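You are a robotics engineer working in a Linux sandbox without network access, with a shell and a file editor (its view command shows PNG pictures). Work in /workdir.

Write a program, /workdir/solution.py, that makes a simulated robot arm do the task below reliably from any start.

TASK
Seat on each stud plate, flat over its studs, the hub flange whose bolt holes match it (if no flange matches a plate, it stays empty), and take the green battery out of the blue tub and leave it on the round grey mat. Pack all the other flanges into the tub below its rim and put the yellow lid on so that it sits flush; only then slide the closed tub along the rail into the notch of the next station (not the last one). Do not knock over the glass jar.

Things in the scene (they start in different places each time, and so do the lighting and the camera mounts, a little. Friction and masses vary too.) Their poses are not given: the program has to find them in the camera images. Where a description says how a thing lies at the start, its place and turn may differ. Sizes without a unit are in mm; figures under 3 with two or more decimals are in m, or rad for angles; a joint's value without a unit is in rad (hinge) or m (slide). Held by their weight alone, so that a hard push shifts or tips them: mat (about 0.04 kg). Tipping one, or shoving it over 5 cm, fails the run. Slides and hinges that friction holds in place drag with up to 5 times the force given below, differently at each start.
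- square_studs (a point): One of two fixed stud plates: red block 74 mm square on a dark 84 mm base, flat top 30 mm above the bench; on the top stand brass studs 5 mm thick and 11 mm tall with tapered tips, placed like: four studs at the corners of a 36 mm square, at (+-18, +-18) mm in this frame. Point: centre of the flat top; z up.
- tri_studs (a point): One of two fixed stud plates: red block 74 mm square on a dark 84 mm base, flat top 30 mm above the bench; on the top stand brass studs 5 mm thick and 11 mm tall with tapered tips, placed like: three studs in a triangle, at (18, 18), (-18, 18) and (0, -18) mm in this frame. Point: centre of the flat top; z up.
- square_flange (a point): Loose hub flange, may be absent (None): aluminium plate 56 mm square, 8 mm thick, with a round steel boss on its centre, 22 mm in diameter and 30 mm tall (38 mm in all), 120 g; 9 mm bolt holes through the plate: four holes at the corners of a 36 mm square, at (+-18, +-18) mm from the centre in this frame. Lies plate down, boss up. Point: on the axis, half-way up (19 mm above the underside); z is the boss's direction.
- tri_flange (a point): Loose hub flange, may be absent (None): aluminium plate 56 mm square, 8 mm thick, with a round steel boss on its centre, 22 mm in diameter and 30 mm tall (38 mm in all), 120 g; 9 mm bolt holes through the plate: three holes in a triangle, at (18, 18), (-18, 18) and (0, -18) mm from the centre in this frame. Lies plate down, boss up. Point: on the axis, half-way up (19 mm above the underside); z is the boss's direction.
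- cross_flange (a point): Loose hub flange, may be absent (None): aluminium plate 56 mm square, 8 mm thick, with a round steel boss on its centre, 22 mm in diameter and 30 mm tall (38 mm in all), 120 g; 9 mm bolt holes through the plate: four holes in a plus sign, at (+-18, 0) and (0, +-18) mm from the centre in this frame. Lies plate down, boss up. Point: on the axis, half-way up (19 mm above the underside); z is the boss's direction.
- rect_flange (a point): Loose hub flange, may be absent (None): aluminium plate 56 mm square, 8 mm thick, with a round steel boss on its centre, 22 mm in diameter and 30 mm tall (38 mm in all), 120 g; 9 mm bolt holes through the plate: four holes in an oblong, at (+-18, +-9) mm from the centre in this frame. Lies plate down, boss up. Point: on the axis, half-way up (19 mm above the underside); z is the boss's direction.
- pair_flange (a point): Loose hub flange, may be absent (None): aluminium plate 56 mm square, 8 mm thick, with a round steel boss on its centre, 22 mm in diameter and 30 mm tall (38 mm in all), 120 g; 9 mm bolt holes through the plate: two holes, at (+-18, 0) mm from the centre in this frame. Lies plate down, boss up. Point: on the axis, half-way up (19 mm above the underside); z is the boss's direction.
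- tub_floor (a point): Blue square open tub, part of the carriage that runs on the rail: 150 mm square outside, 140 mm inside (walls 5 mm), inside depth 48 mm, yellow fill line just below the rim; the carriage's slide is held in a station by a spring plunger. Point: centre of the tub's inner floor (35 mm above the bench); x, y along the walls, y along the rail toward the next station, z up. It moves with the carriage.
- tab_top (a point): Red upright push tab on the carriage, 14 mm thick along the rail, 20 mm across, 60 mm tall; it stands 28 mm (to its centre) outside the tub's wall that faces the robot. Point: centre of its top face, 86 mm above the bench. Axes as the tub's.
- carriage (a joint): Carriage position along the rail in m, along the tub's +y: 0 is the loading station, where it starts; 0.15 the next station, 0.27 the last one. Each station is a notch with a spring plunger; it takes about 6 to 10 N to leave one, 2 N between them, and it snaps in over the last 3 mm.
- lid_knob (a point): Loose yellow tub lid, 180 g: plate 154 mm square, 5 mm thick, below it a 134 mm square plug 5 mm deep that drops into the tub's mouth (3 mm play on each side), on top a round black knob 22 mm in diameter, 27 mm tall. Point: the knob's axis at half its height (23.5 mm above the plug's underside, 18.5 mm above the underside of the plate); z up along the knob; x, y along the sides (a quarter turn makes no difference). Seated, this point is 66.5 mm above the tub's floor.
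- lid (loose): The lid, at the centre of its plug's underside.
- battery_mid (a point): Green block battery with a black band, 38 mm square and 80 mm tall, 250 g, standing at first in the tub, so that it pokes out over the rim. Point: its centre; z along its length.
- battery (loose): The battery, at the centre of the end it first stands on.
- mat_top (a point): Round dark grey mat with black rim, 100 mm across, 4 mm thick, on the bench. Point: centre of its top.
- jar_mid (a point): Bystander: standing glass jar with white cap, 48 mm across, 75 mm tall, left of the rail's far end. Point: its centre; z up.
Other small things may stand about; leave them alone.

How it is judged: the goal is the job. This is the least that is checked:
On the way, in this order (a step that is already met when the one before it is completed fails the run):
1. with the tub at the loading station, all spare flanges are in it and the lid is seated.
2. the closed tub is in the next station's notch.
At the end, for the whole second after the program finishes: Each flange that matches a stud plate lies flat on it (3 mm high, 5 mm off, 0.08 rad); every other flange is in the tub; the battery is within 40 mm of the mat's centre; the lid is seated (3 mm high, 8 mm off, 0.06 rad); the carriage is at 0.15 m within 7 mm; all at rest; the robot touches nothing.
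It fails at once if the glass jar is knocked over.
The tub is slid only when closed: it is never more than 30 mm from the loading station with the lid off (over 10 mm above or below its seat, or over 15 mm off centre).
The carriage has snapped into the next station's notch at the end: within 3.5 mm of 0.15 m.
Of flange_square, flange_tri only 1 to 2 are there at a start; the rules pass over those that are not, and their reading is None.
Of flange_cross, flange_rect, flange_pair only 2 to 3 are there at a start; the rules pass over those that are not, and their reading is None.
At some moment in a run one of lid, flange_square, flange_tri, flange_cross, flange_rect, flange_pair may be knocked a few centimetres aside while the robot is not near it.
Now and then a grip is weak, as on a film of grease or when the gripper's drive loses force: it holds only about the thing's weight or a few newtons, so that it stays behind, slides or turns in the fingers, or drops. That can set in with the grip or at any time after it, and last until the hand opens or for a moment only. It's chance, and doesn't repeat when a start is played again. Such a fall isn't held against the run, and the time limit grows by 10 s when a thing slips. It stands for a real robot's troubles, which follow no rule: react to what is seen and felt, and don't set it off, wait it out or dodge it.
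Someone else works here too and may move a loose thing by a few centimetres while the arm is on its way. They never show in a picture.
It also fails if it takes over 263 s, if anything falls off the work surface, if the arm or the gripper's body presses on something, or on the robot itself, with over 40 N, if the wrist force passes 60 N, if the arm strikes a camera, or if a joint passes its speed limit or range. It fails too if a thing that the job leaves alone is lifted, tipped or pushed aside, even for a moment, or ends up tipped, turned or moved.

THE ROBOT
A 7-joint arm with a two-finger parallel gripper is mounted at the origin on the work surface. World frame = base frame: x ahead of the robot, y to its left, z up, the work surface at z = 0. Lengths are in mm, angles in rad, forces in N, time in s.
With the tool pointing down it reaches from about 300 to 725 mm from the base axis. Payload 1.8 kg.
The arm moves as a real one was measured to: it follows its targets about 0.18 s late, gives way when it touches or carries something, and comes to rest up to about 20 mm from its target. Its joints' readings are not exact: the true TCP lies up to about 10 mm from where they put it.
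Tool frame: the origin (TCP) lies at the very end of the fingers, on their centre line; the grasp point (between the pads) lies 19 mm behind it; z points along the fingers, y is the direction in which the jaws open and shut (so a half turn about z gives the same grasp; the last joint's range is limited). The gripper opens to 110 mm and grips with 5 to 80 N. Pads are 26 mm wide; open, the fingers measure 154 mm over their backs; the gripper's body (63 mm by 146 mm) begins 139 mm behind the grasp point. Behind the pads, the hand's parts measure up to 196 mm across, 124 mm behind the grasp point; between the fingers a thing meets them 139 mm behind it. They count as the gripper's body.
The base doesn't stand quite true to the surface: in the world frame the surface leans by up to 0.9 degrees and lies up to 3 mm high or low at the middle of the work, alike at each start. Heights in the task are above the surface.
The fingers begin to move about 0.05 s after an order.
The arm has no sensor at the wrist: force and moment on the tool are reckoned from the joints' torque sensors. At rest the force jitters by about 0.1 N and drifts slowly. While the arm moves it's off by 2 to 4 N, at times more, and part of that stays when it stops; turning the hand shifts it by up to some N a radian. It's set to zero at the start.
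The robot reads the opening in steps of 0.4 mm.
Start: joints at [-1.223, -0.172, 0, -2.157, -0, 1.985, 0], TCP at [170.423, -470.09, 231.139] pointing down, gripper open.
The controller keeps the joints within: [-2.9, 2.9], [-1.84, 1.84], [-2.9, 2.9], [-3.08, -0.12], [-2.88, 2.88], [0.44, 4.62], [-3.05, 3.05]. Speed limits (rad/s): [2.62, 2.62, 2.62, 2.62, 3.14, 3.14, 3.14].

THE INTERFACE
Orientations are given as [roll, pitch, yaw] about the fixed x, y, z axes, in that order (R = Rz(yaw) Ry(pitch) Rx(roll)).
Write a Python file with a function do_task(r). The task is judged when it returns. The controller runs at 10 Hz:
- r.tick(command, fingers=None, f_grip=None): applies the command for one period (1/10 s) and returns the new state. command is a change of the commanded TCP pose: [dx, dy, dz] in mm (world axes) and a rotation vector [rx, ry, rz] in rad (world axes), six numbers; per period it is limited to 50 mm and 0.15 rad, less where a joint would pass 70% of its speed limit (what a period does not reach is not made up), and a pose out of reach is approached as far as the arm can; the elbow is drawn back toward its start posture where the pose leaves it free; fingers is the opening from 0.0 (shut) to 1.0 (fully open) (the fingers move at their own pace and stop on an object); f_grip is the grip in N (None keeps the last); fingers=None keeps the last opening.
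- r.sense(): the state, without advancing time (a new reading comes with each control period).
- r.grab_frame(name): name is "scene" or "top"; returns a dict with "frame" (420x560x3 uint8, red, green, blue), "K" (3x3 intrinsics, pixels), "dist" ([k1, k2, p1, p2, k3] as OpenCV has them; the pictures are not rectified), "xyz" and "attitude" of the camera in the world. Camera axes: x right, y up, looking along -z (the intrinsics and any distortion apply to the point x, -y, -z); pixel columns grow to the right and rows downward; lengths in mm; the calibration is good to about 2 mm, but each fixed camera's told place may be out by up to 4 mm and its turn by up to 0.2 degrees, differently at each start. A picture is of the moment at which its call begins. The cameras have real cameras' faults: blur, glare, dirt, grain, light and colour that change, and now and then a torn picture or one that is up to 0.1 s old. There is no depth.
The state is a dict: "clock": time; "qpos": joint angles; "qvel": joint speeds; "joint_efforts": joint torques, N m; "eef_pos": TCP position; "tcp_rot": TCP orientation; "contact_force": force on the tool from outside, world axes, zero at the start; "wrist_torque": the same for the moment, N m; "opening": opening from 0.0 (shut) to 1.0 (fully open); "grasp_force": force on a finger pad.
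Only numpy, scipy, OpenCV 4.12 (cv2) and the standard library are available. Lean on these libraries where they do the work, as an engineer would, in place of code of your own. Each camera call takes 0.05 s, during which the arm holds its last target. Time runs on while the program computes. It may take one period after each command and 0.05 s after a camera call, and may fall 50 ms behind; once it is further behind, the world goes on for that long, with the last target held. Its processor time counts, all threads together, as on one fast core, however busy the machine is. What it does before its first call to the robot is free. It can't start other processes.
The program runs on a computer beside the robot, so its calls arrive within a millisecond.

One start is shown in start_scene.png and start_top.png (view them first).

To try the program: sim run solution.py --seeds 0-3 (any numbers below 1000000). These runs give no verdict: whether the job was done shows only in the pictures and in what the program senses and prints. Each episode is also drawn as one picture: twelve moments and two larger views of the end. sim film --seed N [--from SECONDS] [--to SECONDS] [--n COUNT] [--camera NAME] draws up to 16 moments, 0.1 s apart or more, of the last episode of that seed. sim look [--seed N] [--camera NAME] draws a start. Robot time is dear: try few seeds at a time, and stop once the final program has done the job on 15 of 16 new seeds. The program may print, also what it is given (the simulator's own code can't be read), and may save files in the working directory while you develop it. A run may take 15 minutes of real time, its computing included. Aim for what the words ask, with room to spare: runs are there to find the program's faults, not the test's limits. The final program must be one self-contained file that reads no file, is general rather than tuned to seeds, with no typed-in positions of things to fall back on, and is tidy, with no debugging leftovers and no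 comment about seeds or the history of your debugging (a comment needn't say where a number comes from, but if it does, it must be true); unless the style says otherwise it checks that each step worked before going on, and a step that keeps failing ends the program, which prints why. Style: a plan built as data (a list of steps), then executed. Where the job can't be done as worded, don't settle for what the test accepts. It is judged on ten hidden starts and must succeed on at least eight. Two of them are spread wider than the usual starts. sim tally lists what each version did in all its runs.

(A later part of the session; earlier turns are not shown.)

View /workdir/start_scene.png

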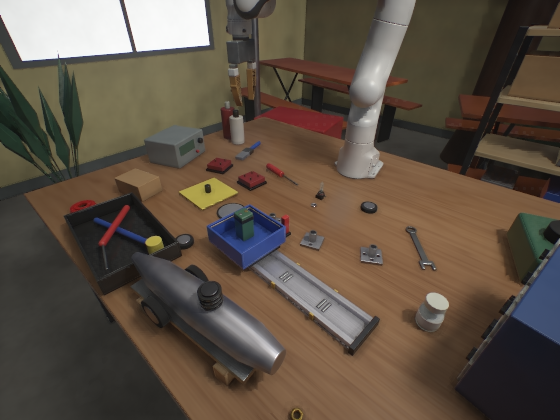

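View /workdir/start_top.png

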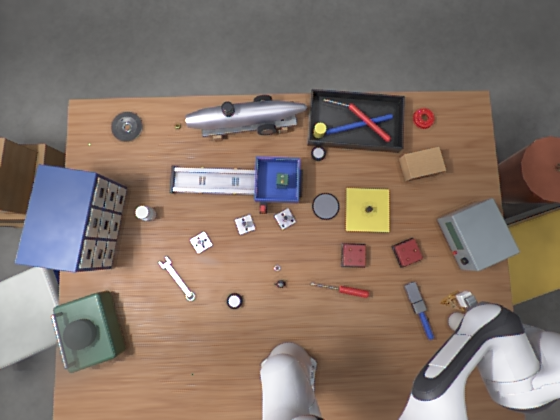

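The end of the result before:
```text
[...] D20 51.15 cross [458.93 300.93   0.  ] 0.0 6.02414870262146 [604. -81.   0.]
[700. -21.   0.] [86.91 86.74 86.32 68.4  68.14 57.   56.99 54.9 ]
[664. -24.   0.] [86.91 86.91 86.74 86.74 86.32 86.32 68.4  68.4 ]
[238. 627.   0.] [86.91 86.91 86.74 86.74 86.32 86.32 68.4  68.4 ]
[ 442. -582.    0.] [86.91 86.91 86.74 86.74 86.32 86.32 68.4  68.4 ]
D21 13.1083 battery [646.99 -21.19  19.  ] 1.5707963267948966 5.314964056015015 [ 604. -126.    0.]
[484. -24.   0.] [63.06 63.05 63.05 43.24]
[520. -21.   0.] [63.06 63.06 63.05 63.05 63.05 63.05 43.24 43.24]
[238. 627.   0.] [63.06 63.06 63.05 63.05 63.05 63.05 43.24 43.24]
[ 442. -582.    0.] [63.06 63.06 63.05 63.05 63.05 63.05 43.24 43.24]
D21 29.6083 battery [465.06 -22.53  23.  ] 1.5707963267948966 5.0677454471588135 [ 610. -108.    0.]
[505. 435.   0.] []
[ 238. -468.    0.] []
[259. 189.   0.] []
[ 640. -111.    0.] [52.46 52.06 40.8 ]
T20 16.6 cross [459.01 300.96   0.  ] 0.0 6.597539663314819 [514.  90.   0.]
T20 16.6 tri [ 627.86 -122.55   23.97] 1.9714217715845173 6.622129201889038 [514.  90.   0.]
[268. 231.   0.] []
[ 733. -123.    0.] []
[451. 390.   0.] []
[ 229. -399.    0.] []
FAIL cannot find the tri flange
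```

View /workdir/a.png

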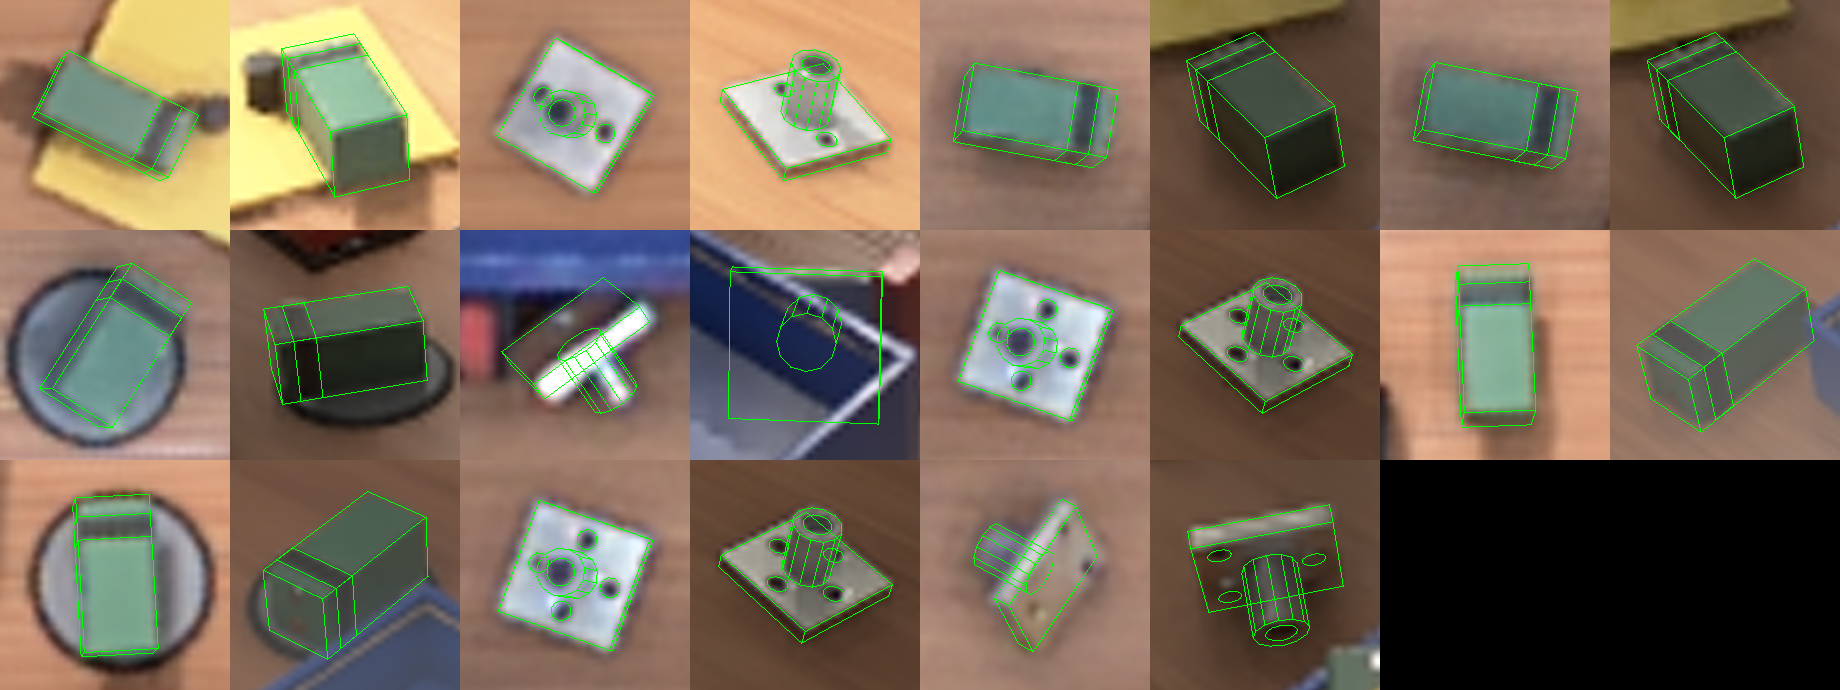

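```bash
cd /workdir && python3 - <<'P'
s=open('src/b_world.py').read()
s=s.replace('''        ratio = np.uint8(np.clip(128 + 128 * np.log((now + 20.0) / (then + 20.0)), 0, 255))
        change = cv2.absdiff(ratio, cv2.medianBlur(ratio, 51))  # Less that of the light.
        change[np.minimum(now, then) > 200] = 0
        return ramp(change.max(2), 6, 22)''','''        for channel in range(3):
            old, new = then[..., channel], now[..., channel]
            tones = np.bincount(old.ravel(), new.ravel()) / np.maximum(np.bincount(old.ravel()), 1)
            then[..., channel] = tones[old]
        ratio = np.uint8(np.clip(128 + 128 * np.log((now + 20.0) / (then + 20.0)), 0, 255))
        change = cv2.absdiff(ratio, cv2.medianBlur(ratio, 51)).max(2)  # Less that of the light.
        return ramp(change, 6, 22)''')
s=s.replace("if any(pose.match > 1.25 for pose in found):","if any(pose.match > 0.5 for pose in found):").replace("if pose.match > 0.4]","if pose.match > 0.35]")
s=s.replace('''            guess = fit(guess, views, covers=covers)
            for propped in (0, 10, 20):
                thing = fit(raised(guess, propped), views, covers=covers)''','''            guess = fit(guess, views, covers=covers)
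            for propped in (0, 10, 20) if guess.match > 0.15 else ():
                thing = fit(raised(guess, propped), views, covers=covers)''')
open('src/b_world.py','w').write(s)
P
OMP_NUM_THREADS=1 python3 t10.py > t10.txt; grep -e '] \[' -e '^[DTF]' t10.txt; tail -40 t10.txt
```

```text
[499. -99.   0.] [81.39 81.38 75.32 74.71 65.68 64.52 64.39 63.49]
D19 14.3 battery [511.9  -75.29  29.  ] 1.5707963267948966 2.5091209411621094 [616. -45.   0.]
D19 14.3 pair [437.11 262.26   0.  ] 0.0 2.535754680633545 [616. -45.   0.]
[ 616. -144.    0.] [77.13 77.04 77.03 58.89 58.59 41.28 40.58 40.34]
D20 12.65 battery [ 621.39 -123.39   19.  ] 1.5707963267948966 1.887563943862915 [577. 225.   0.]
D20 23.3083 battery [ 614.4  -122.94   19.  ] 1.5707963267948966 0.4409618377685547 [574. 231.   0.]
[ 406. -207.    0.] [67.56 67.16]
D20 38.5 battery [ 390.69 -192.     23.  ] 1.5707963267948966 1.4687316417694092 [586. -69.   0.]
[ 466. -570.    0.] []
[ 238. -465.    0.] []
[601.  72.   0.] [56.81 53.14 50.07 38.98 37.7 ]
D20 51.15 pair [612.11  84.52  28.48] 2.0863453342538754 3.2698609828948975 [604. -81.   0.]
D20 51.15 cross [458.93 300.93   0.  ] 0.0 3.298391103744507 [604. -81.   0.]
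[700. -21.   0.] [86.92 86.67 86.36 68.3  68.14 54.88 54.86 54.83]
D21 13.1083 battery [647.   -21.14  19.  ] 1.5707963267948966 1.4472620487213135 [ 604. -126.    0.]
[484. -24.   0.] [63.08 61.72 43.39 37.9 ]
D21 29.6083 battery [465.03 -22.54  23.  ] 1.5707963267948966 1.405475378036499 [ 610. -108.    0.]
[259. 189.   0.] []
[ 244. -465.    0.] []
[ 640. -111.    0.] [52.44 51.69 50.15 45.75 45.4  41.65]
T20 16.6 cross [459.01 300.96   0.  ] 0.0 3.7231428623199463 [514.  90.   0.]
T20 16.6 tri [ 627.75 -122.3    23.98] 1.9676014331912783 3.7466468811035156 [514.  90.   0.]
[268. 231.   0.] []
[451. 387.   0.] []
[ 229. -399.    0.] []
[ 733. -123.    0.] []
FAIL cannot find the tri flange
[462.51 -21.25  43.  ] 1.57 0.02 0.25 0.75
[541.63 -20.24  23.  ] 1.57 -3.12 0.38 0.91
[540.81 -19.69  33.  ] 1.57 3.14 0.27 0.83
[540.1  -19.91  43.  ] 1.57 -3.14 0.17 0.73
[464.99 -22.54  23.  ] 1.57 0.04 0.63 0.92
[463.79 -21.48  33.  ] 1.57 0.04 0.33 0.86
[462.51 -21.26  43.  ] 1.57 0.03 0.25 0.75
[545.49 -19.19  23.  ] 1.57 -3.1 0.43 0.91
[548.83 -13.01  33.  ] 1.57 -3.06 0.38 0.78
[542.55 -18.93  43.  ] 1.57 -3.1 0.17 0.75
[501.69   7.72  23.  ] 1.57 -2.31 0.32 0.52
[499.88   8.63  33.  ] 1.57 -2.29 0.14 0.48
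[498.69   9.06  43.  ] 1.57 -2.31 -0.25 0.43
[484. -24.   0.] [63.08 61.72 43.39 37.9 ]
D21 29.6083 battery [465.03 -22.54  23.  ] 1.5707963267948966 1.405475378036499 [ 610. -108.    0.]
[259. 189.   0.] []
[ 244. -465.    0.] []
[646.18 -95.64  28.48] 2.09 -2.17 0.5 0.48
[644.58 -95.31  38.48] 2.09 -2.16 0.1 0.55
[642.22 -93.3   48.48] 2.09 -2.17 0.25 0.55
[ 628.1  -122.13   28.48] 2.09 0.99 0.52 0.77
[ 623.97 -122.23   38.48] 2.09 0.96 0.27 0.73
[ 621.94 -121.45   48.48] 2.09 0.97 0.14 0.62
[ 634.26 -118.13   28.48] 2.09 0.87 0.46 0.66
[ 635.   -114.34   38.48] 2.09 0.86 0.49 0.71
[ 630.99 -115.41   48.48] 2.09 0.93 0.32 0.73
[ 627.89 -121.98   28.48] 2.09 0.99 0.52 0.77
[ 623.98 -122.17   38.48] 2.09 0.95 0.27 0.73
[ 621.91 -121.35   48.48] 2.09 0.97 0.13 0.62
[ 635.59 -118.04   28.48] 2.09 0.63 0.42 0.61
[ 635.6  -115.8    38.48] 2.09 0.63 0.35 0.66
[ 633.25 -116.22   48.48] 2.09 0.69 0.27 0.67
[ 640. -111.    0.] [52.44 51.69 50.15 45.75 45.4  41.65]
T20 16.6 cross [459.01 300.96   0.  ] 0.0 3.7231428623199463 [514.  90.   0.]
T20 16.6 tri [ 627.75 -122.3    23.98] 1.9676014331912783 3.7466468811035156 [514.  90.   0.]
[268. 231.   0.] []
[451. 387.   0.] []
[ 229. -399.    0.] []
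[ 733. -123.    0.] []
FAIL cannot find the tri flange
```

```bash
cd /workdir && python3 - <<'P'
s=open('src/b_world.py').read()
s=s.replace('''                yield replace(thing, match=thing.match - propped / 300)''','''                merit = thing.match + contrast(thing, self.views, covers) / 2 - propped / 300
                if thing.match > 0.3 and merit > 0.7:
                    yield replace(thing, match=merit)''')
s=s.replace("found += [pose for pose in self.poses_at(spot, name, colour, lean) if pose.match > 0.35]","found += self.poses_at(spot, name, colour, lean)").replace("pose.match > 0.5 for","pose.match > 0.85 for").replace("spots[:4]","spots[:7]").replace("count=12, least=0.08","count=16, least=0.06")
s=s.replace("Their match is the share of the change since the first pictures that they explain.","A pose counts only if it explains much of what has changed since the first pictures.")
open('src/b_world.py','w').write(s)
P
OMP_NUM_THREADS=1 python3 t10.py > t10.txt; grep -e '] \[' -e '^[DTF]' t10.txt; bash gt.sh 20; grep -v -e cand -e settle -e hand -e dropped d/r20.txt | tail -50
```

```text
[499. -99.   0.] [124.72 124.68 118.58 117.99 104.8  103.62 103.4  102.44]
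D19 14.3 battery [511.9  -75.29  29.  ] 1.5707963267948966 2.791700601577759 [616. -45.   0.]
D19 14.3 pair [437.11 262.26   0.  ] 0.0 2.820213556289673 [616. -45.   0.]
[ 616. -144.    0.] [121.9  121.86 121.82 103.42 103.27  83.38  82.33  81.91]
D20 12.65 battery [ 621.39 -123.39   19.  ] 1.5707963267948966 2.17257022857666 [577. 225.   0.]
D20 23.3083 battery [ 614.4  -122.94   19.  ] 1.5707963267948966 0.5095527172088623 [574. 231.   0.]
[ 406. -207.    0.] [109.43 108.88  71.67]
D20 38.5 battery [ 390.69 -192.     23.  ] 1.5707963267948966 1.740067958831787 [586. -69.   0.]
[ 466. -570.    0.] []
[ 238. -465.    0.] []
[601.  72.   0.] [91.82 88.33 85.38]
D20 51.15 pair [612.11  84.52  28.48] 2.0863453342538754 3.8267414569854736 [604. -81.   0.]
D20 51.15 cross [458.93 300.93   0.  ] 0.0 3.8548781871795654 [604. -81.   0.]
[700. -21.   0.] [135.19 135.   134.72 116.4  116.24  99.04  99.    98.95]
D21 13.1083 battery [647.   -21.14  19.  ] 1.5707963267948966 1.8792691230773926 [ 604. -126.    0.]
[484. -24.   0.] [109.01 107.64  89.05  83.29  73.65  72.27  72.15]
D21 29.6083 battery [465.03 -22.54  23.  ] 1.5707963267948966 1.7691590785980225 [ 610. -108.    0.]
[259. 189.   0.] []
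[ 244. -465.    0.] []
[ 640. -111.    0.] [90.99 90.17 80.99 78.58 74.33 72.16]
T20 16.6 cross [459.01 300.96   0.  ] 0.0 4.2875378131866455 [514.  90.   0.]
T20 16.6 tri [ 627.75 -122.3    23.98] 1.9676014331912783 4.314629793167114 [514.  90.   0.]
[268. 231.   0.] []
[451. 387.   0.] []
[ 229. -399.    0.] []
[ 733. -123.    0.] []
[ 283. -372.    0.] []
[661. 123.   0.] []
[358. 399.   0.] []
FAIL cannot find the tri flange
seed 20: ran (242.59 s, 26.79 s of it while the program computed)
  peaks (forces smoothed over 0.04 s; joint_speed as a share of its limit): {'wrist_N': 7.89, 'joint_speed': 0.39}; upsets: ['flange_cross was moved 26 mm at 4.4 s']
    [659.4 -90.5  28.5] 2.086345334253876
     20.3 s: stand the tri flange up
     42.4 s: stand the tri flange up
             failed: it slipped out of the fingers
     52.5 s: stand the tri flange up
     74.3 s: seat the tri flange
             failed: it does not go into its seat
    121.1 s: seat the tri flange
             failed: it does not go into its seat
    163.1 s: seat the tri flange
             failed: it does not go into its seat
    211.3 s: seat the tri flange
    226.6 s: seat the tri flange
    Traceback (most recent call last):
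      File "/workdir/dev.py", line 1704, in do_task
        try: _do(r)
             ~~~^^^
      File "/workdir/dev.py", line 1689, in do_task
        execute([s for s in make_plan(w) if s.args==(n,)],c);print('done')
        ~~~~~~~^^^^^^^^^^^^^^^^^^^^^^^^^^^^^^^^^^^^^^^^^^^^^
      File "/workdir/dev.py", line 1660, in execute
        raise StepFailed(f"could not {step.title} in {MAX_TRIES} tries")
    program.StepFailed: could not seat the tri flange in 5 tries
    
1 run
 192.3   touch [ 418.2 -469.2   48.3] [ -0.3   0.2 -11.1] 8.07
 192.4   INSERT 0 -3 10.54
 192.4   obs held [0.5] 0.58
 193.7   held -0.12
 195.8   touch [ 413.1 -473.3   48.6] [ -0.9   0.9 -11.5] 8.24
 195.9   INSERT 6 0 10.98
 195.9   obs held [0.] 0.03
 197.4   held 0.28
 197.4   obs held [ 1.2 -0.7  9.5] 2.14
 199.3   touch [ 419.1 -462.4   48.4] [ -0.   -0.  -13.3] 7.58
 199.4   INSERT -6 0 10.77
 199.4   obs held [0.2] 0.28
         failed: it does not go into its seat
 200.8   touch [ 416.1 -467.5   48.5] [-0.3  0.1 -3.5] 6.48
 204.5   rest [ 413.2 -466.5   40. ] [-0.6  1.1 -3.6] 0.18 0.56 0.63
 211.3   rest [ 413.1 -466.1   40. ] [-0.5  0.8 -3.8] 0.18 0.57 0.64
211.3 s: seat the tri flange
 214.0   moved? 0.64 0.66 0.15
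 216.2   grip 16.82 33.59
 216.2   obs held [0. 0. 0.] 0.00
 218.0   held 0.16
 220.4   held -0.00
 223.0   touch [ 414.4 -470.6   55.3] [ -0.7   3.1 -13.2] 6.96
 223.1   INSERT 0 0 4.41
 223.1   obs held [-4.4] 2.22
 223.1   leave [ 414.5 -471.1   30.5] [ 0.8 -3.6  0.5 -0.5 -0.3 -0.3]
 226.6   rest [ 415.9 -470.4   30. ] [-0.5  3.2  2.8] 0.11 0.47 0.57
226.6 s: seat the tri flange
 229.0   moved? 0.53 0.54 1.09
 231.1   grip 17.52 33.72
 231.1   obs held [0. 0. 0.] 0.00
 232.9   held 0.31
 232.9   obs held [ 2.   1.7 33.5] 3.66
 235.4   held 0.08
 238.1   touch [ 415.5 -469.5   52.2] [ -1.5   1.9 -12.3] 7.47
 238.2   INSERT 0 0 1.78
 238.2   obs held [-1.8] 1.01
 238.2   leave [ 415.2 -469.8   30.3] [ 1.6 -2.3  0.3 -0.4 -0.5 -0.1]
 241.2   rest [ 418.1 -471.3   30. ] [-0.4  3.7  4.6] 0.16 0.54 0.70
Traceback (most recent call last):
  File "/workdir/dev.py", line 1704, in do_task
    try: _do(r)
         ~~~^^^
  File "/workdir/dev.py", line 1689, in do_task
    execute([s for s in make_plan(w) if s.args==(n,)],c);print('done')
    ~~~~~~~^^^^^^^^^^^^^^^^^^^^^^^^^^^^^^^^^^^^^^^^^^^^^
  File "/workdir/dev.py", line 1660, in execute
    raise StepFailed(f"could not {step.title} in {MAX_TRIES} tries")
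program.StepFailed: could not seat the tri flange in 5 tries
```

```bash
cd /workdir && cp d/r20.pkl d/rU20.pkl; cp d/r20.txt d/rU20.txt; grep -v -e dropped d/r20.txt | awk '$1>20 && $1<135' | cut -c1-120; python3 ov.py 20 74 135
```

View /workdir/a.png

```text
  20.3   rest [659.4 -90.5  28.5] [-0.1 -0.8 -3. ] 0.07 0.61 0.67
 20.3 s: stand the tri flange up
  24.5   settle 10 [ 0.3  1.6 -1.1  1.4 -0.7  1.6]
  24.6   hand 0.87
  24.6   obs hand [ 2.1 -0. ] 0.87
  24.6   moved? 0.71 0.71 0.24
  24.9   settle 2 [ 1.2 -0.8 -0.  -0.  -1.1  0.2]
  26.0   settle 1 [-0.2  0.2 -0.1 -0.5 -2.3 -0.2]
  26.9   grip 52.91 30.00
  26.9   obs held [0. 0. 0.] 0.00
  30.5   settle 8 [-0.6  0.8 -1.9  1.6  0.7 -0.8]
  31.3   settle 4 [ 1.2  0.4  0.6  0.9 -3.9  0.6]
  32.1   touch [528.8  92.2  37.4] [-0.8 -0.2 -4.7] 4.12
  32.2   obs held [-0.2] 0.08
  32.2   leave [514.8  90.2  28.5] [ 0.8  0.2  0.   0.  -0.3 -0.1]
  39.9   rest [514.9  87.5  28.5] [-1.1  0.6 -0.7] 0.19 0.46 0.50
  39.9   cand [514.9  87.5  28.5] -0.57 0.01 0.00
  40.0   cand [255.6 192.4   0. ] 0.57 0.12 0.61
  40.0   cand [ 241.2 -473.9    0. ] 0.64 0.11 0.99
  40.1   cand [433.6  77.2   0. ] 0.59 0.10 1.02
  40.3   cand [ 282.7 -467.     0. ] 0.57 0.07 1.03
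  40.3   cand [248.1 190.8   0. ] 0.66 0.12 0.76
  40.4   cand [ 738.6 -137.4    0. ] 0.42 0.12 0.65
  42.4   rest [425.2  74.6  28.5] [-0.   0.7 -1.6] 0.05 0.59 0.59
 42.4 s: stand the tri flange up
  45.9   settle 6 [-0.9  0.6 -2.5  0.8  0.1  0.8]
  46.0   hand 0.88
  46.0   obs hand [0.1 0.5] 0.30
  46.0   moved? 0.62 0.62 0.20
  46.2   settle 1 [ 0.3  0.9 -0.8 -0.5 -3.3  0.5]
  47.3   settle 1 [ 1.4  0.3  0.7 -0.1 -5.6  0.2]
  48.2   grip 53.26 10.01
  48.2   obs held [0. 0. 0.] 0.00
 52.5 s: stand the tri flange up
  56.0   settle 6 [-0.8  0.5 -2.5  0.8  0.   0.4]
  56.1   hand 0.88
  56.1   obs hand [0.  0.7] 0.46
  56.1   moved? 0.62 0.62 0.22
  56.3   settle 1 [ 0.4  1.  -0.8 -0.6 -3.5  0.4]
  57.4   settle 1 [ 1.4  0.3  0.8 -0.1 -5.6  0.2]
  58.3   grip 50.11 30.00
  58.3   obs held [0. 0. 0.] 0.00
  61.9   settle 10 [ 1.1 -0.6  0.3 -0.6 -1.3  0.1]
  62.6   settle 3 [ 0.1 -0.3  0.8 -1.2 -1.2  0.6]
  63.6   touch [599.9 -66.9  34.4] [-0.7 -0.4 -7.2] 5.15
  63.7   obs held [1.4] 0.64
  63.7   leave [586.9 -68.6  28.3] [ 0.9  0.4 -0.1  0.  -0.3  0.2]
  71.1   rest [474.1 -21.4   0. ] [-0.6  0.1 -0.3] 0.03 0.82 0.83
  71.1   cand [474.1 -21.4   0. ] 1.04 1.16 1.81
  71.2   rest [590.3 -68.3  28.5] [ 1.2 -4.9  3.2] 0.16 0.15 0.31
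  71.2   cand [591.5 -73.1  31.7] -0.40 0.06 0.00
  71.4   cand [256.6 195.6   0. ] 0.49 0.12 0.55
  71.4   cand [ 240.4 -474.4    0. ] 0.63 0.12 0.96
  71.5   cand [ 736.6 -134.5    0. ] 0.37 0.18 0.53
  71.6   cand [ 282.8 -466.9    0. ] 0.57 0.07 1.01
  71.6   cand [247.4 188.9   0. ] 0.66 0.06 0.85
  71.7   cand [ 738.5 -137.4    0. ] 0.40 0.11 0.61
  71.7   cand [ 403.1 -198.     0. ] 0.57 0.02 1.03
  74.3   rest [474.  -21.3  -0. ] [-0.6 -0.1 -0.3] 0.03 0.72 0.73
 74.3 s: seat the tri flange
  77.9   settle 8 [ 0.4  0.7 -1.7  0.1 -2.9  1.3]
  78.0   hand 0.91
  78.0   obs hand [ 0.9 -0.1] 0.47
  78.0   moved? 0.09 0.15 0.00
  78.2   settle 1 [ 0.2  0.  -0.6 -0.1 -1.4  0.2]
  80.0   touch [475.  -21.3   7.1] [-1.   0.  -4.5] 4.21
  80.1   obs hand [1.] 0.87
  80.9   grip 17.87 35.15
  80.9   obs held [0. 0. 0.] 0.00
  82.2   settle 1 [0.2 0.7 1.3 5.5 8.8 1.5]
  82.2   hand 0.73
  82.2   obs hand [ 0.5 -0.2] 0.35
  82.2   held 0.60
  82.2   obs held [ 0.  -0.4  1.4] 0.46
  85.7   settle 11 [ 0.  -0.1 -0.1 -1.1  0.4 -1.9]
  85.8   hand 0.72
  85.8   obs hand [ 1.2 -0.7] 0.59
  85.8   held 0.64
  85.8   obs held [ 0.1 -0.8  4.5] 1.01
  86.9   settle 6 [ 0.5 -0.3 -0.1 -0.9 -1.  -0.1]
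  88.1   touch [ 415.1 -470.2   47. ] [ -0.5   0.8 -11.5] 7.43
  88.2   INSERT 0 0 8.96
  88.2   obs held [2.] 1.48
  89.5   settle 9 [-0.6  0.7  1.4 -0.4 -0.  -0.4]
  89.5   hand 0.79
  89.5   obs hand [ 0.3 -0.2] 0.24
  89.5   held 0.44
  89.5   obs held [ 0.5 -1.1  4.5] 1.13
  89.9   settle 1 [-0.4  0.5 -0.2  0.2 -0.  -0.4]
  91.0   touch [ 414.1 -469.    48.3] [  0.4  -0.4 -11. ] 7.44
  91.1   INSERT 0 0 10.39
  91.1   obs held [0.6] 0.65
  92.6   settle 11 [-0.3  0.4  1.7 -0.5 -0.3  0.3]
  92.7   hand 0.79
  92.7   obs hand [ 0.  -0.3] 0.27
  92.7   held 0.46
  92.7   obs held [ 0.6 -0.9  5.5] 1.28
  93.3   settle 3 [ 0.6  0.   0.3  0.4 -0.9  0.2]
  94.4   touch [ 412.6 -472.    48.4] [  0.3   0.  -11. ] 7.66
  94.5   INSERT 3 0 10.48
  94.5   obs held [0.5] 0.61
  95.8   settle 9 [-0.3  0.   0.2 -0.2  0.5 -0.1]
  95.8   hand 0.77
  95.8   obs hand [ 0.1 -0.4] 0.37
  95.8   held 0.55
  95.8   obs held [ 0.5 -1.1  1.1] 0.69
  96.7   settle 6 [-0.   0.7  0.  -0.7 -0.2  0.9]
  97.8   touch [ 416.  -466.9   48.7] [  0.2  -0.  -11.4] 8.10
  97.9   INSERT -3 0 10.79
  97.9   obs held [0.2] 0.26
  98.9   settle 6 [-0.5  0.5  2.   1.1 -0.3  1.6]
  99.0   hand 0.79
  99.0   obs hand [-0.1  0.1] 0.14
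  99.0   held 0.65
  99.0   obs held [ 2.8 -1.   1.8] 2.04
 100.1   settle 8 [-0.1  0.2 -0.2  0.7 -0.5 -0.5]
 101.2   touch [ 411.8 -467.9   48.8] [  0.4  -0.2 -11.4] 7.83
 101.3   INSERT 0 3 10.80
 101.3   obs held [0.2] 0.24
 102.2   settle 5 [ 0.4  0.5  0.8  1.6  1.1 -1.7]
 102.2   hand 0.79
 102.2   obs hand [-0.1  0.1] 0.13
 102.2   held 0.56
 102.2   obs held [ 0.1 -0.7 -0. ] 0.36
 102.8   settle 3 [-0.1  0.4  0.9 -0.2  0.5 -1.8]
 103.9   touch [ 418.4 -472.7   49.3] [ -1.2   1.3 -11.9] 6.82
 104.0   INSERT 0 -3 11.34
 104.0   obs held [-0.3] 0.42
 105.4   settle 10 [-0.9 -0.3 -0.   0.5  1.4  0.7]
 105.5   hand 0.79
 105.5   obs hand [0.1 0.1] 0.11
 105.5   held 0.56
 105.5   obs held [-0.7 -0.5  0.4] 0.58
 106.6   settle 7 [-0.1 -0.7 -0.5 -0.3  1.   0.8]
 107.7   touch [ 412.7 -475.6   49.2] [ -1.3   0.8 -11.7] 7.66
 107.8   INSERT 6 0 11.19
 107.8   obs held [-0.2] 0.24
 109.3   settle 11 [-0.4 -0.4 -0.4 -0.3  0.6 -0.3]
 109.3   hand 0.77
 109.3   obs hand [-0.  -0.3] 0.22
 109.3   held 0.66
 109.3   obs held [-0.5 -0.6 -4.3] 1.01
 110.0   settle 3 [-0.1 -0.6  0.1 -1.7 -1.6 -0.3]
 111.2   touch [ 418.2 -464.5   49.1] [ -0.3  -0.1 -13.6] 7.76
 111.3   INSERT -6 0 11.14
 111.3   obs held [-0.1] 0.18
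 112.4   settle 7 [-1.2  0.7  1.9  1.4  0.6  0.5]
 113.0   touch [ 414.6 -470.    48.7] [ 0.1  0.3 -6.8] 4.83
 116.0   cand [474.2 -21.6   0. ] 0.08 0 1.00
 116.2   rest [472.2 -23.8  -0. ] [ 0.4 -4.7 -2.8] 0.46 0.09 0.19
 116.2   cand [472.2 -23.8  -0. ] 0.18 0 0.98
 116.3   cand [ 416.9 -471.7   30. ] 0.71 0.10 1.79
 116.3   cand [ 240.2 -473.5    0. ] 0.62 0.11 0.94
 116.4   cand [ 731.9 -132.     0. ] 0.32 0.08 0.56
 116.4   cand [253.8 194.3   0. ] 0.53 0.19 0.56
 116.5   cand [ 411.2 -475.6   30. ] 0.70 0.10 1.18
 116.5   cand [ 281.7 -463.8    0. ] 0.60 0.11 1.00
 116.6   cand [ 738.4 -137.4    0. ] 0.36 0.13 0.56
 116.6   cand [241.3 188.6   0. ] 0.65 0.12 0.90
 118.1   rest [501.7 -75.7  28.5] [-0.5 -0.6 -2.7] 0.05 0.55 0.61
 121.1   rest [ 416.5 -466.5   40. ] [ 0.   0.9 -3.6] 0.18 0.60 0.67
121.1 s: seat the tri flange
 124.4   settle 5 [-0.9  1.5 -2.   1.7 -2.3 -3.1]
 124.4   hand 0.85
 124.4   obs hand [ 0.4 -0.9] 0.67
 124.4   moved? 0.64 0.66 0.77
 124.7   settle 1 [-0.7  0.1 -0.3  0.  -1.4 -1.9]
 126.0   settle 3 [-0.  -0.  -1.1 -1.1 -0.   0.6]
 126.8   grip 16.47 34.74
 126.8   obs held [0. 0. 0.] 0.00
 128.6   settle 9 [-0.1 -1.   1.3  1.1  0.3 -0.2]
 128.6   hand 0.72
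 128.6   obs hand [-0.1 -0.6] 0.41
 128.7   held 0.58
 128.7   obs held [ 0.1  0.1 20.6] 2.20
 132.3   settle 9 [-0.1 -0.3 -1.1 -1.5 -0.7  1.2]
 132.3   hand 0.71
 132.3   obs hand [ 0.7 -0.2] 0.48
 132.3   held 0.65
 132.3   obs held [ 0.5  0.9 -9.2] 1.60
 133.4   settle 6 [ 0.7 -0.2  1.1 -0.8 -3.3  2.6]
 134.8   touch [ 415.4 -468.3   60.6] [ -1.7   1.7 -15.6] 6.72
 134.9   INSERT 0 0 9.02
 134.9   obs held [2.] 1.34
```

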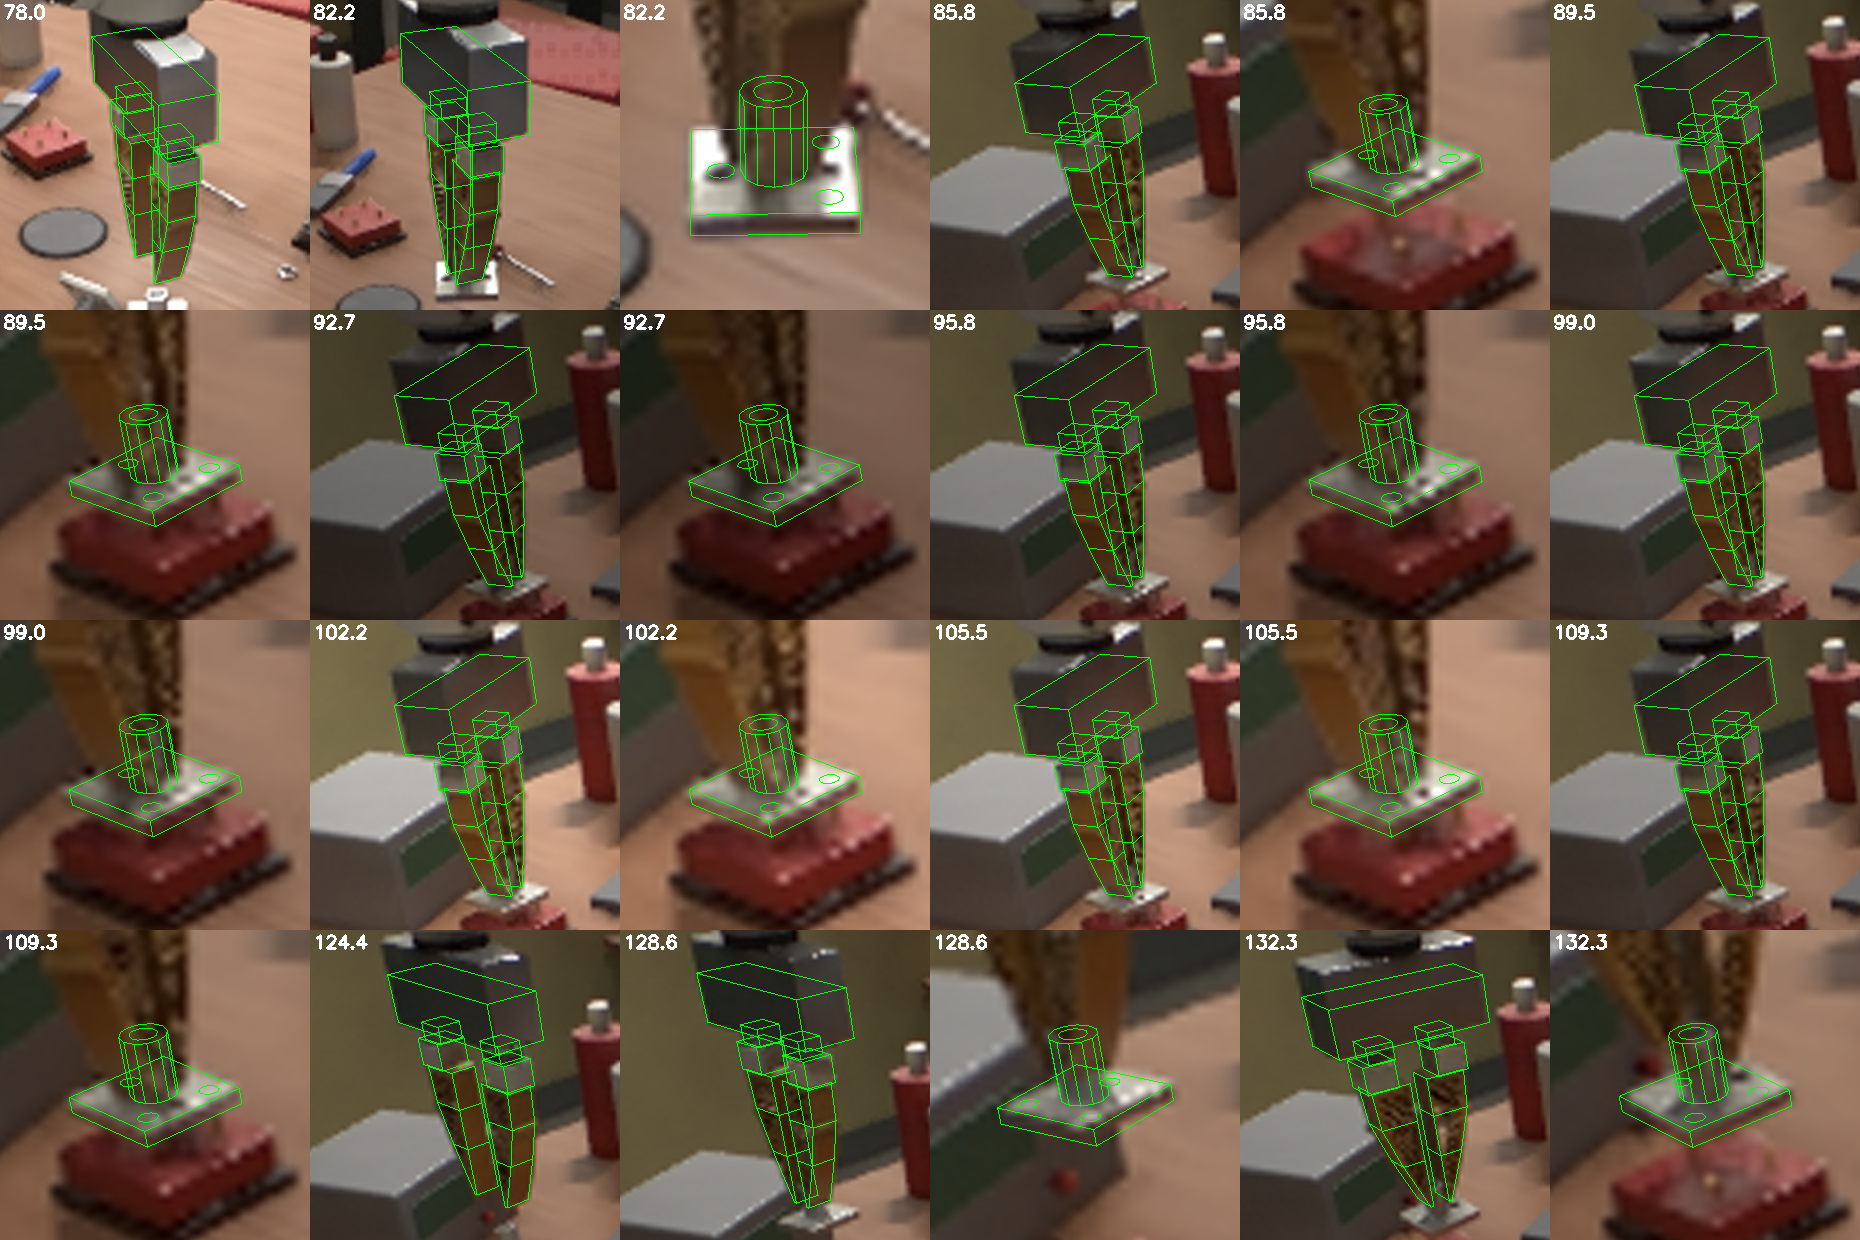

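```bash
cd /workdir && python3 - <<'P'
s=open('src/b_world.py').read()
a=s.index("        others = [self.loose[other] for other in self.flanges if other != name]"); b=s.index("            DEBUG('  dropped', spot")
s=s[:a]+'''        others = [self.loose[other] for other in self.flanges if other != name]

        def vacant(point):
            return in_reach(point) and all(apart(point, other.pos) > 20 for other in others)

        places = area.search(self.novelty(area, colour), disc(50), period=0, count=16, least=0.06)
        for spot in [spot for _, spot, _ in places if vacant(spot)][:7]:
            found += [pose for pose in self.poses_at(spot, name, colour, lean) if vacant(pose.pos)]
'''+s[b:]
open('src/b_world.py','w').write(s)
s=open('src/d_task.py').read()
a=s.index("        # The fingers go to either side"); b=s.index("    # ---- the steps of the job")
s=s[:a]+'''        tip, down = arm.target
        roll = np.cross(goal.rot[:, 2], UP) / np.sin(goal.tilt)
        try:
            arm.tilt(Pose(tip, turn(-0.55 * roll) @ down))
            arm.close_on(FLANGE_EDGE_GRIP.width, FLANGE_EDGE_GRIP.force)
            arm.tilt(Pose(tip + 22 * UP, turn(0.7 * roll) @ down))
            arm.touch_down(25.0, press=2.5)
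        finally:
            arm.let_go()
            arm.tilt(Pose(at_height(tip, 90), down))

'''+s[b:]
s=s.replace('"""Take a flange that lies on its side to a bare spot and tip it onto its plate."""','"""Take a fallen flange to a bare spot, and roll it until it drops back onto its plate."""')
s=s.replace('''        for k in range(8):
            goal = replace(flange, pos=spot, rot=about_z(k * np.pi / 4) @ flange.rot)
''','''        for side in (-QUARTER, QUARTER):  # The wrist has most room when the hand tilts sideways.
            twist = bearing(spot) + side - bearing(flange.rot[:, 2])
            goal = replace(flange, pos=spot, rot=about_z(twist) @ flange.rot)
''')
open('src/d_task.py','w').write(s)
s=open('src/c_arm.py').read()
s=s.replace('''    def settle(self''','''    def tilt(self, goal):
        """A slow move to a pose in which the hand need not point down."""
        start = self.target
        shift, twist = difference(goal, start).reshape(2, 3)
        self.follow([Pose(start.pos + shift * u, turn(twist * u) @ start.rot)
                     for u in ease(0.5 + np.linalg.norm(twist) / 0.6)])
        self.settle(2.0)

    def settle(self''')
open('src/c_arm.py','w').write(s)
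s=open('tip_tail.py').read()
open('tip_tail.py','w').write('MAX_TRIES=2\n'+s)
P
bash gt.sh 20; grep -v -e cand -e hand -e dropped d/r20.txt | tail -60
```

```text
seed 20: ran (69.94 s, 9.99 s of it while the program computed)
  peaks (forces smoothed over 0.04 s; joint_speed as a share of its limit): {'wrist_N': 6.88, 'joint_speed': 0.38}; upsets: ['flange_cross was moved 26 mm at 4.4 s']
    [623.1 -79.9  28.5] 2.086345334253876
     24.1 s: stand the tri flange up
     50.4 s: seat the tri flange
    done
1 run
   0.8 plates [1.3 1.4 0.7]
   6.4   settle 11 [ 0.2  1.5 -0.6  4.3  1.   0.1]
   6.5   moved? 0.85 0.88 0.12
   7.1   settle 5 [ 0.7  0.8 -0.3  1.6  1.1  1.6]
   8.7   touch [502.7 139.3  10.7] [-1.4 -0.8 -4.1] 4.86
   9.6   grip 18.92 36.19
   9.6   obs held [0. 0. 0.] 0.00
  12.9   settle 10 [ 0.1 -1.   0.9 -0.5 -1.4 -0.4]
  17.2   rest [476.7 286.6   0. ] [-0.6 -2.1 -0.8] 0.15 0.28 0.36
  17.8   rest [459. 301.   0.] [ 0.  -0.3 -0.3] 0.02 0.86 0.86
  24.1   rest [623.1 -79.9  28.5] [1.  1.5 4.6] 0.04 0.40 0.44
[623.1 -79.9  28.5] 2.086345334253876
 24.1 s: stand the tri flange up
  27.9   settle 10 [ 0.3  1.8 -1.4  2.3 -0.8  3.5]
  28.0   moved? 0.69 0.71 4.06
  28.3   settle 2 [ 1.  -0.9 -0.6  0.3 -1.2  1.4]
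  29.4   settle 1 [-0.2  0.1  0.3 -1.1 -2.6 -0.1]
  30.3   grip 52.91 30.00
  30.3   obs held [0. 0. 0.] 0.00
  34.1   settle 8 [-0.1  0.5 -2.1  0.9 -0.7 -0.1]
  34.8   settle 3 [ 1.9  0.6  0.8  1.6 -5.8 -0.2]
  35.8   touch [520.7  72.3  36.6] [-1.3  0.4 -8.8] 5.64
  35.9   obs held [-0.2] 0.11
  35.9   leave [518.3  86.6  28.5] [ 1.3 -0.4  0.  -0.1 -0.4  0. ]
  38.5   settle 6 [-0.4 -1.2  0.7  3.1 -0.1 -1.1]
  39.2   grip 52.56 29.99
  42.4   settle 5 [-1.   1.4  1.1 -5.2 -1.6  1.9]
  43.7   touch [521.   71.7  40.9] [-1.1  0.3 -5.2] 3.24
  46.2   settle 2 [ 1.6  0.4  1.5 15.4  2.6  2. ]
  49.9   rest [514.5  90.2  28.5] [ 0.   0.9 -2.4] 0.11 0.35 0.40
  50.4   rest [518.5  63.4   0. ] [-0.8 -0.7 -1.1] 0.01 0.87 0.88
 50.4 s: seat the tri flange
  54.3   settle 8 [ 0.1  1.5 -2.2  1.6 -1.3  1.6]
  54.3   moved? 0.88 0.91 0.13
  54.7   settle 2 [ 0.7  1.  -1.1  2.3 -0.2 -0.9]
  56.5   touch [519.4  63.7   7.3] [-1.  -0.3 -4.8] 4.44
  57.4   grip 17.87 35.19
  57.4   obs held [0. 0. 0.] 0.00
  58.7   settle 1 [0.3 0.6 1.5 2.9 7.7 1.1]
  58.7   held 0.53
  58.7   obs held [-0.2 -0.3  1.9] 0.63
  62.6   settle 12 [ 0.4  0.3 -0.6 -0.5  0.1 -1.2]
  62.7   held 0.33
  62.7   obs held [-1.3 -0.5  4.1] 1.08
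  63.8   settle 6 [ 0.6 -0.5  0.9 -2.2 -1.8  0.1]
  65.5   touch [ 415.1 -469.1   35.8] [  0.2   1.  -10.3] 6.77
  65.6   INSERT 0 0 -2.21
  65.6   obs held [2.2] 1.50
  65.6   leave [ 414.7 -466.9   29.5] [ 1.   0.6 -0.5 -0.1  0.1 -0. ]
done
```

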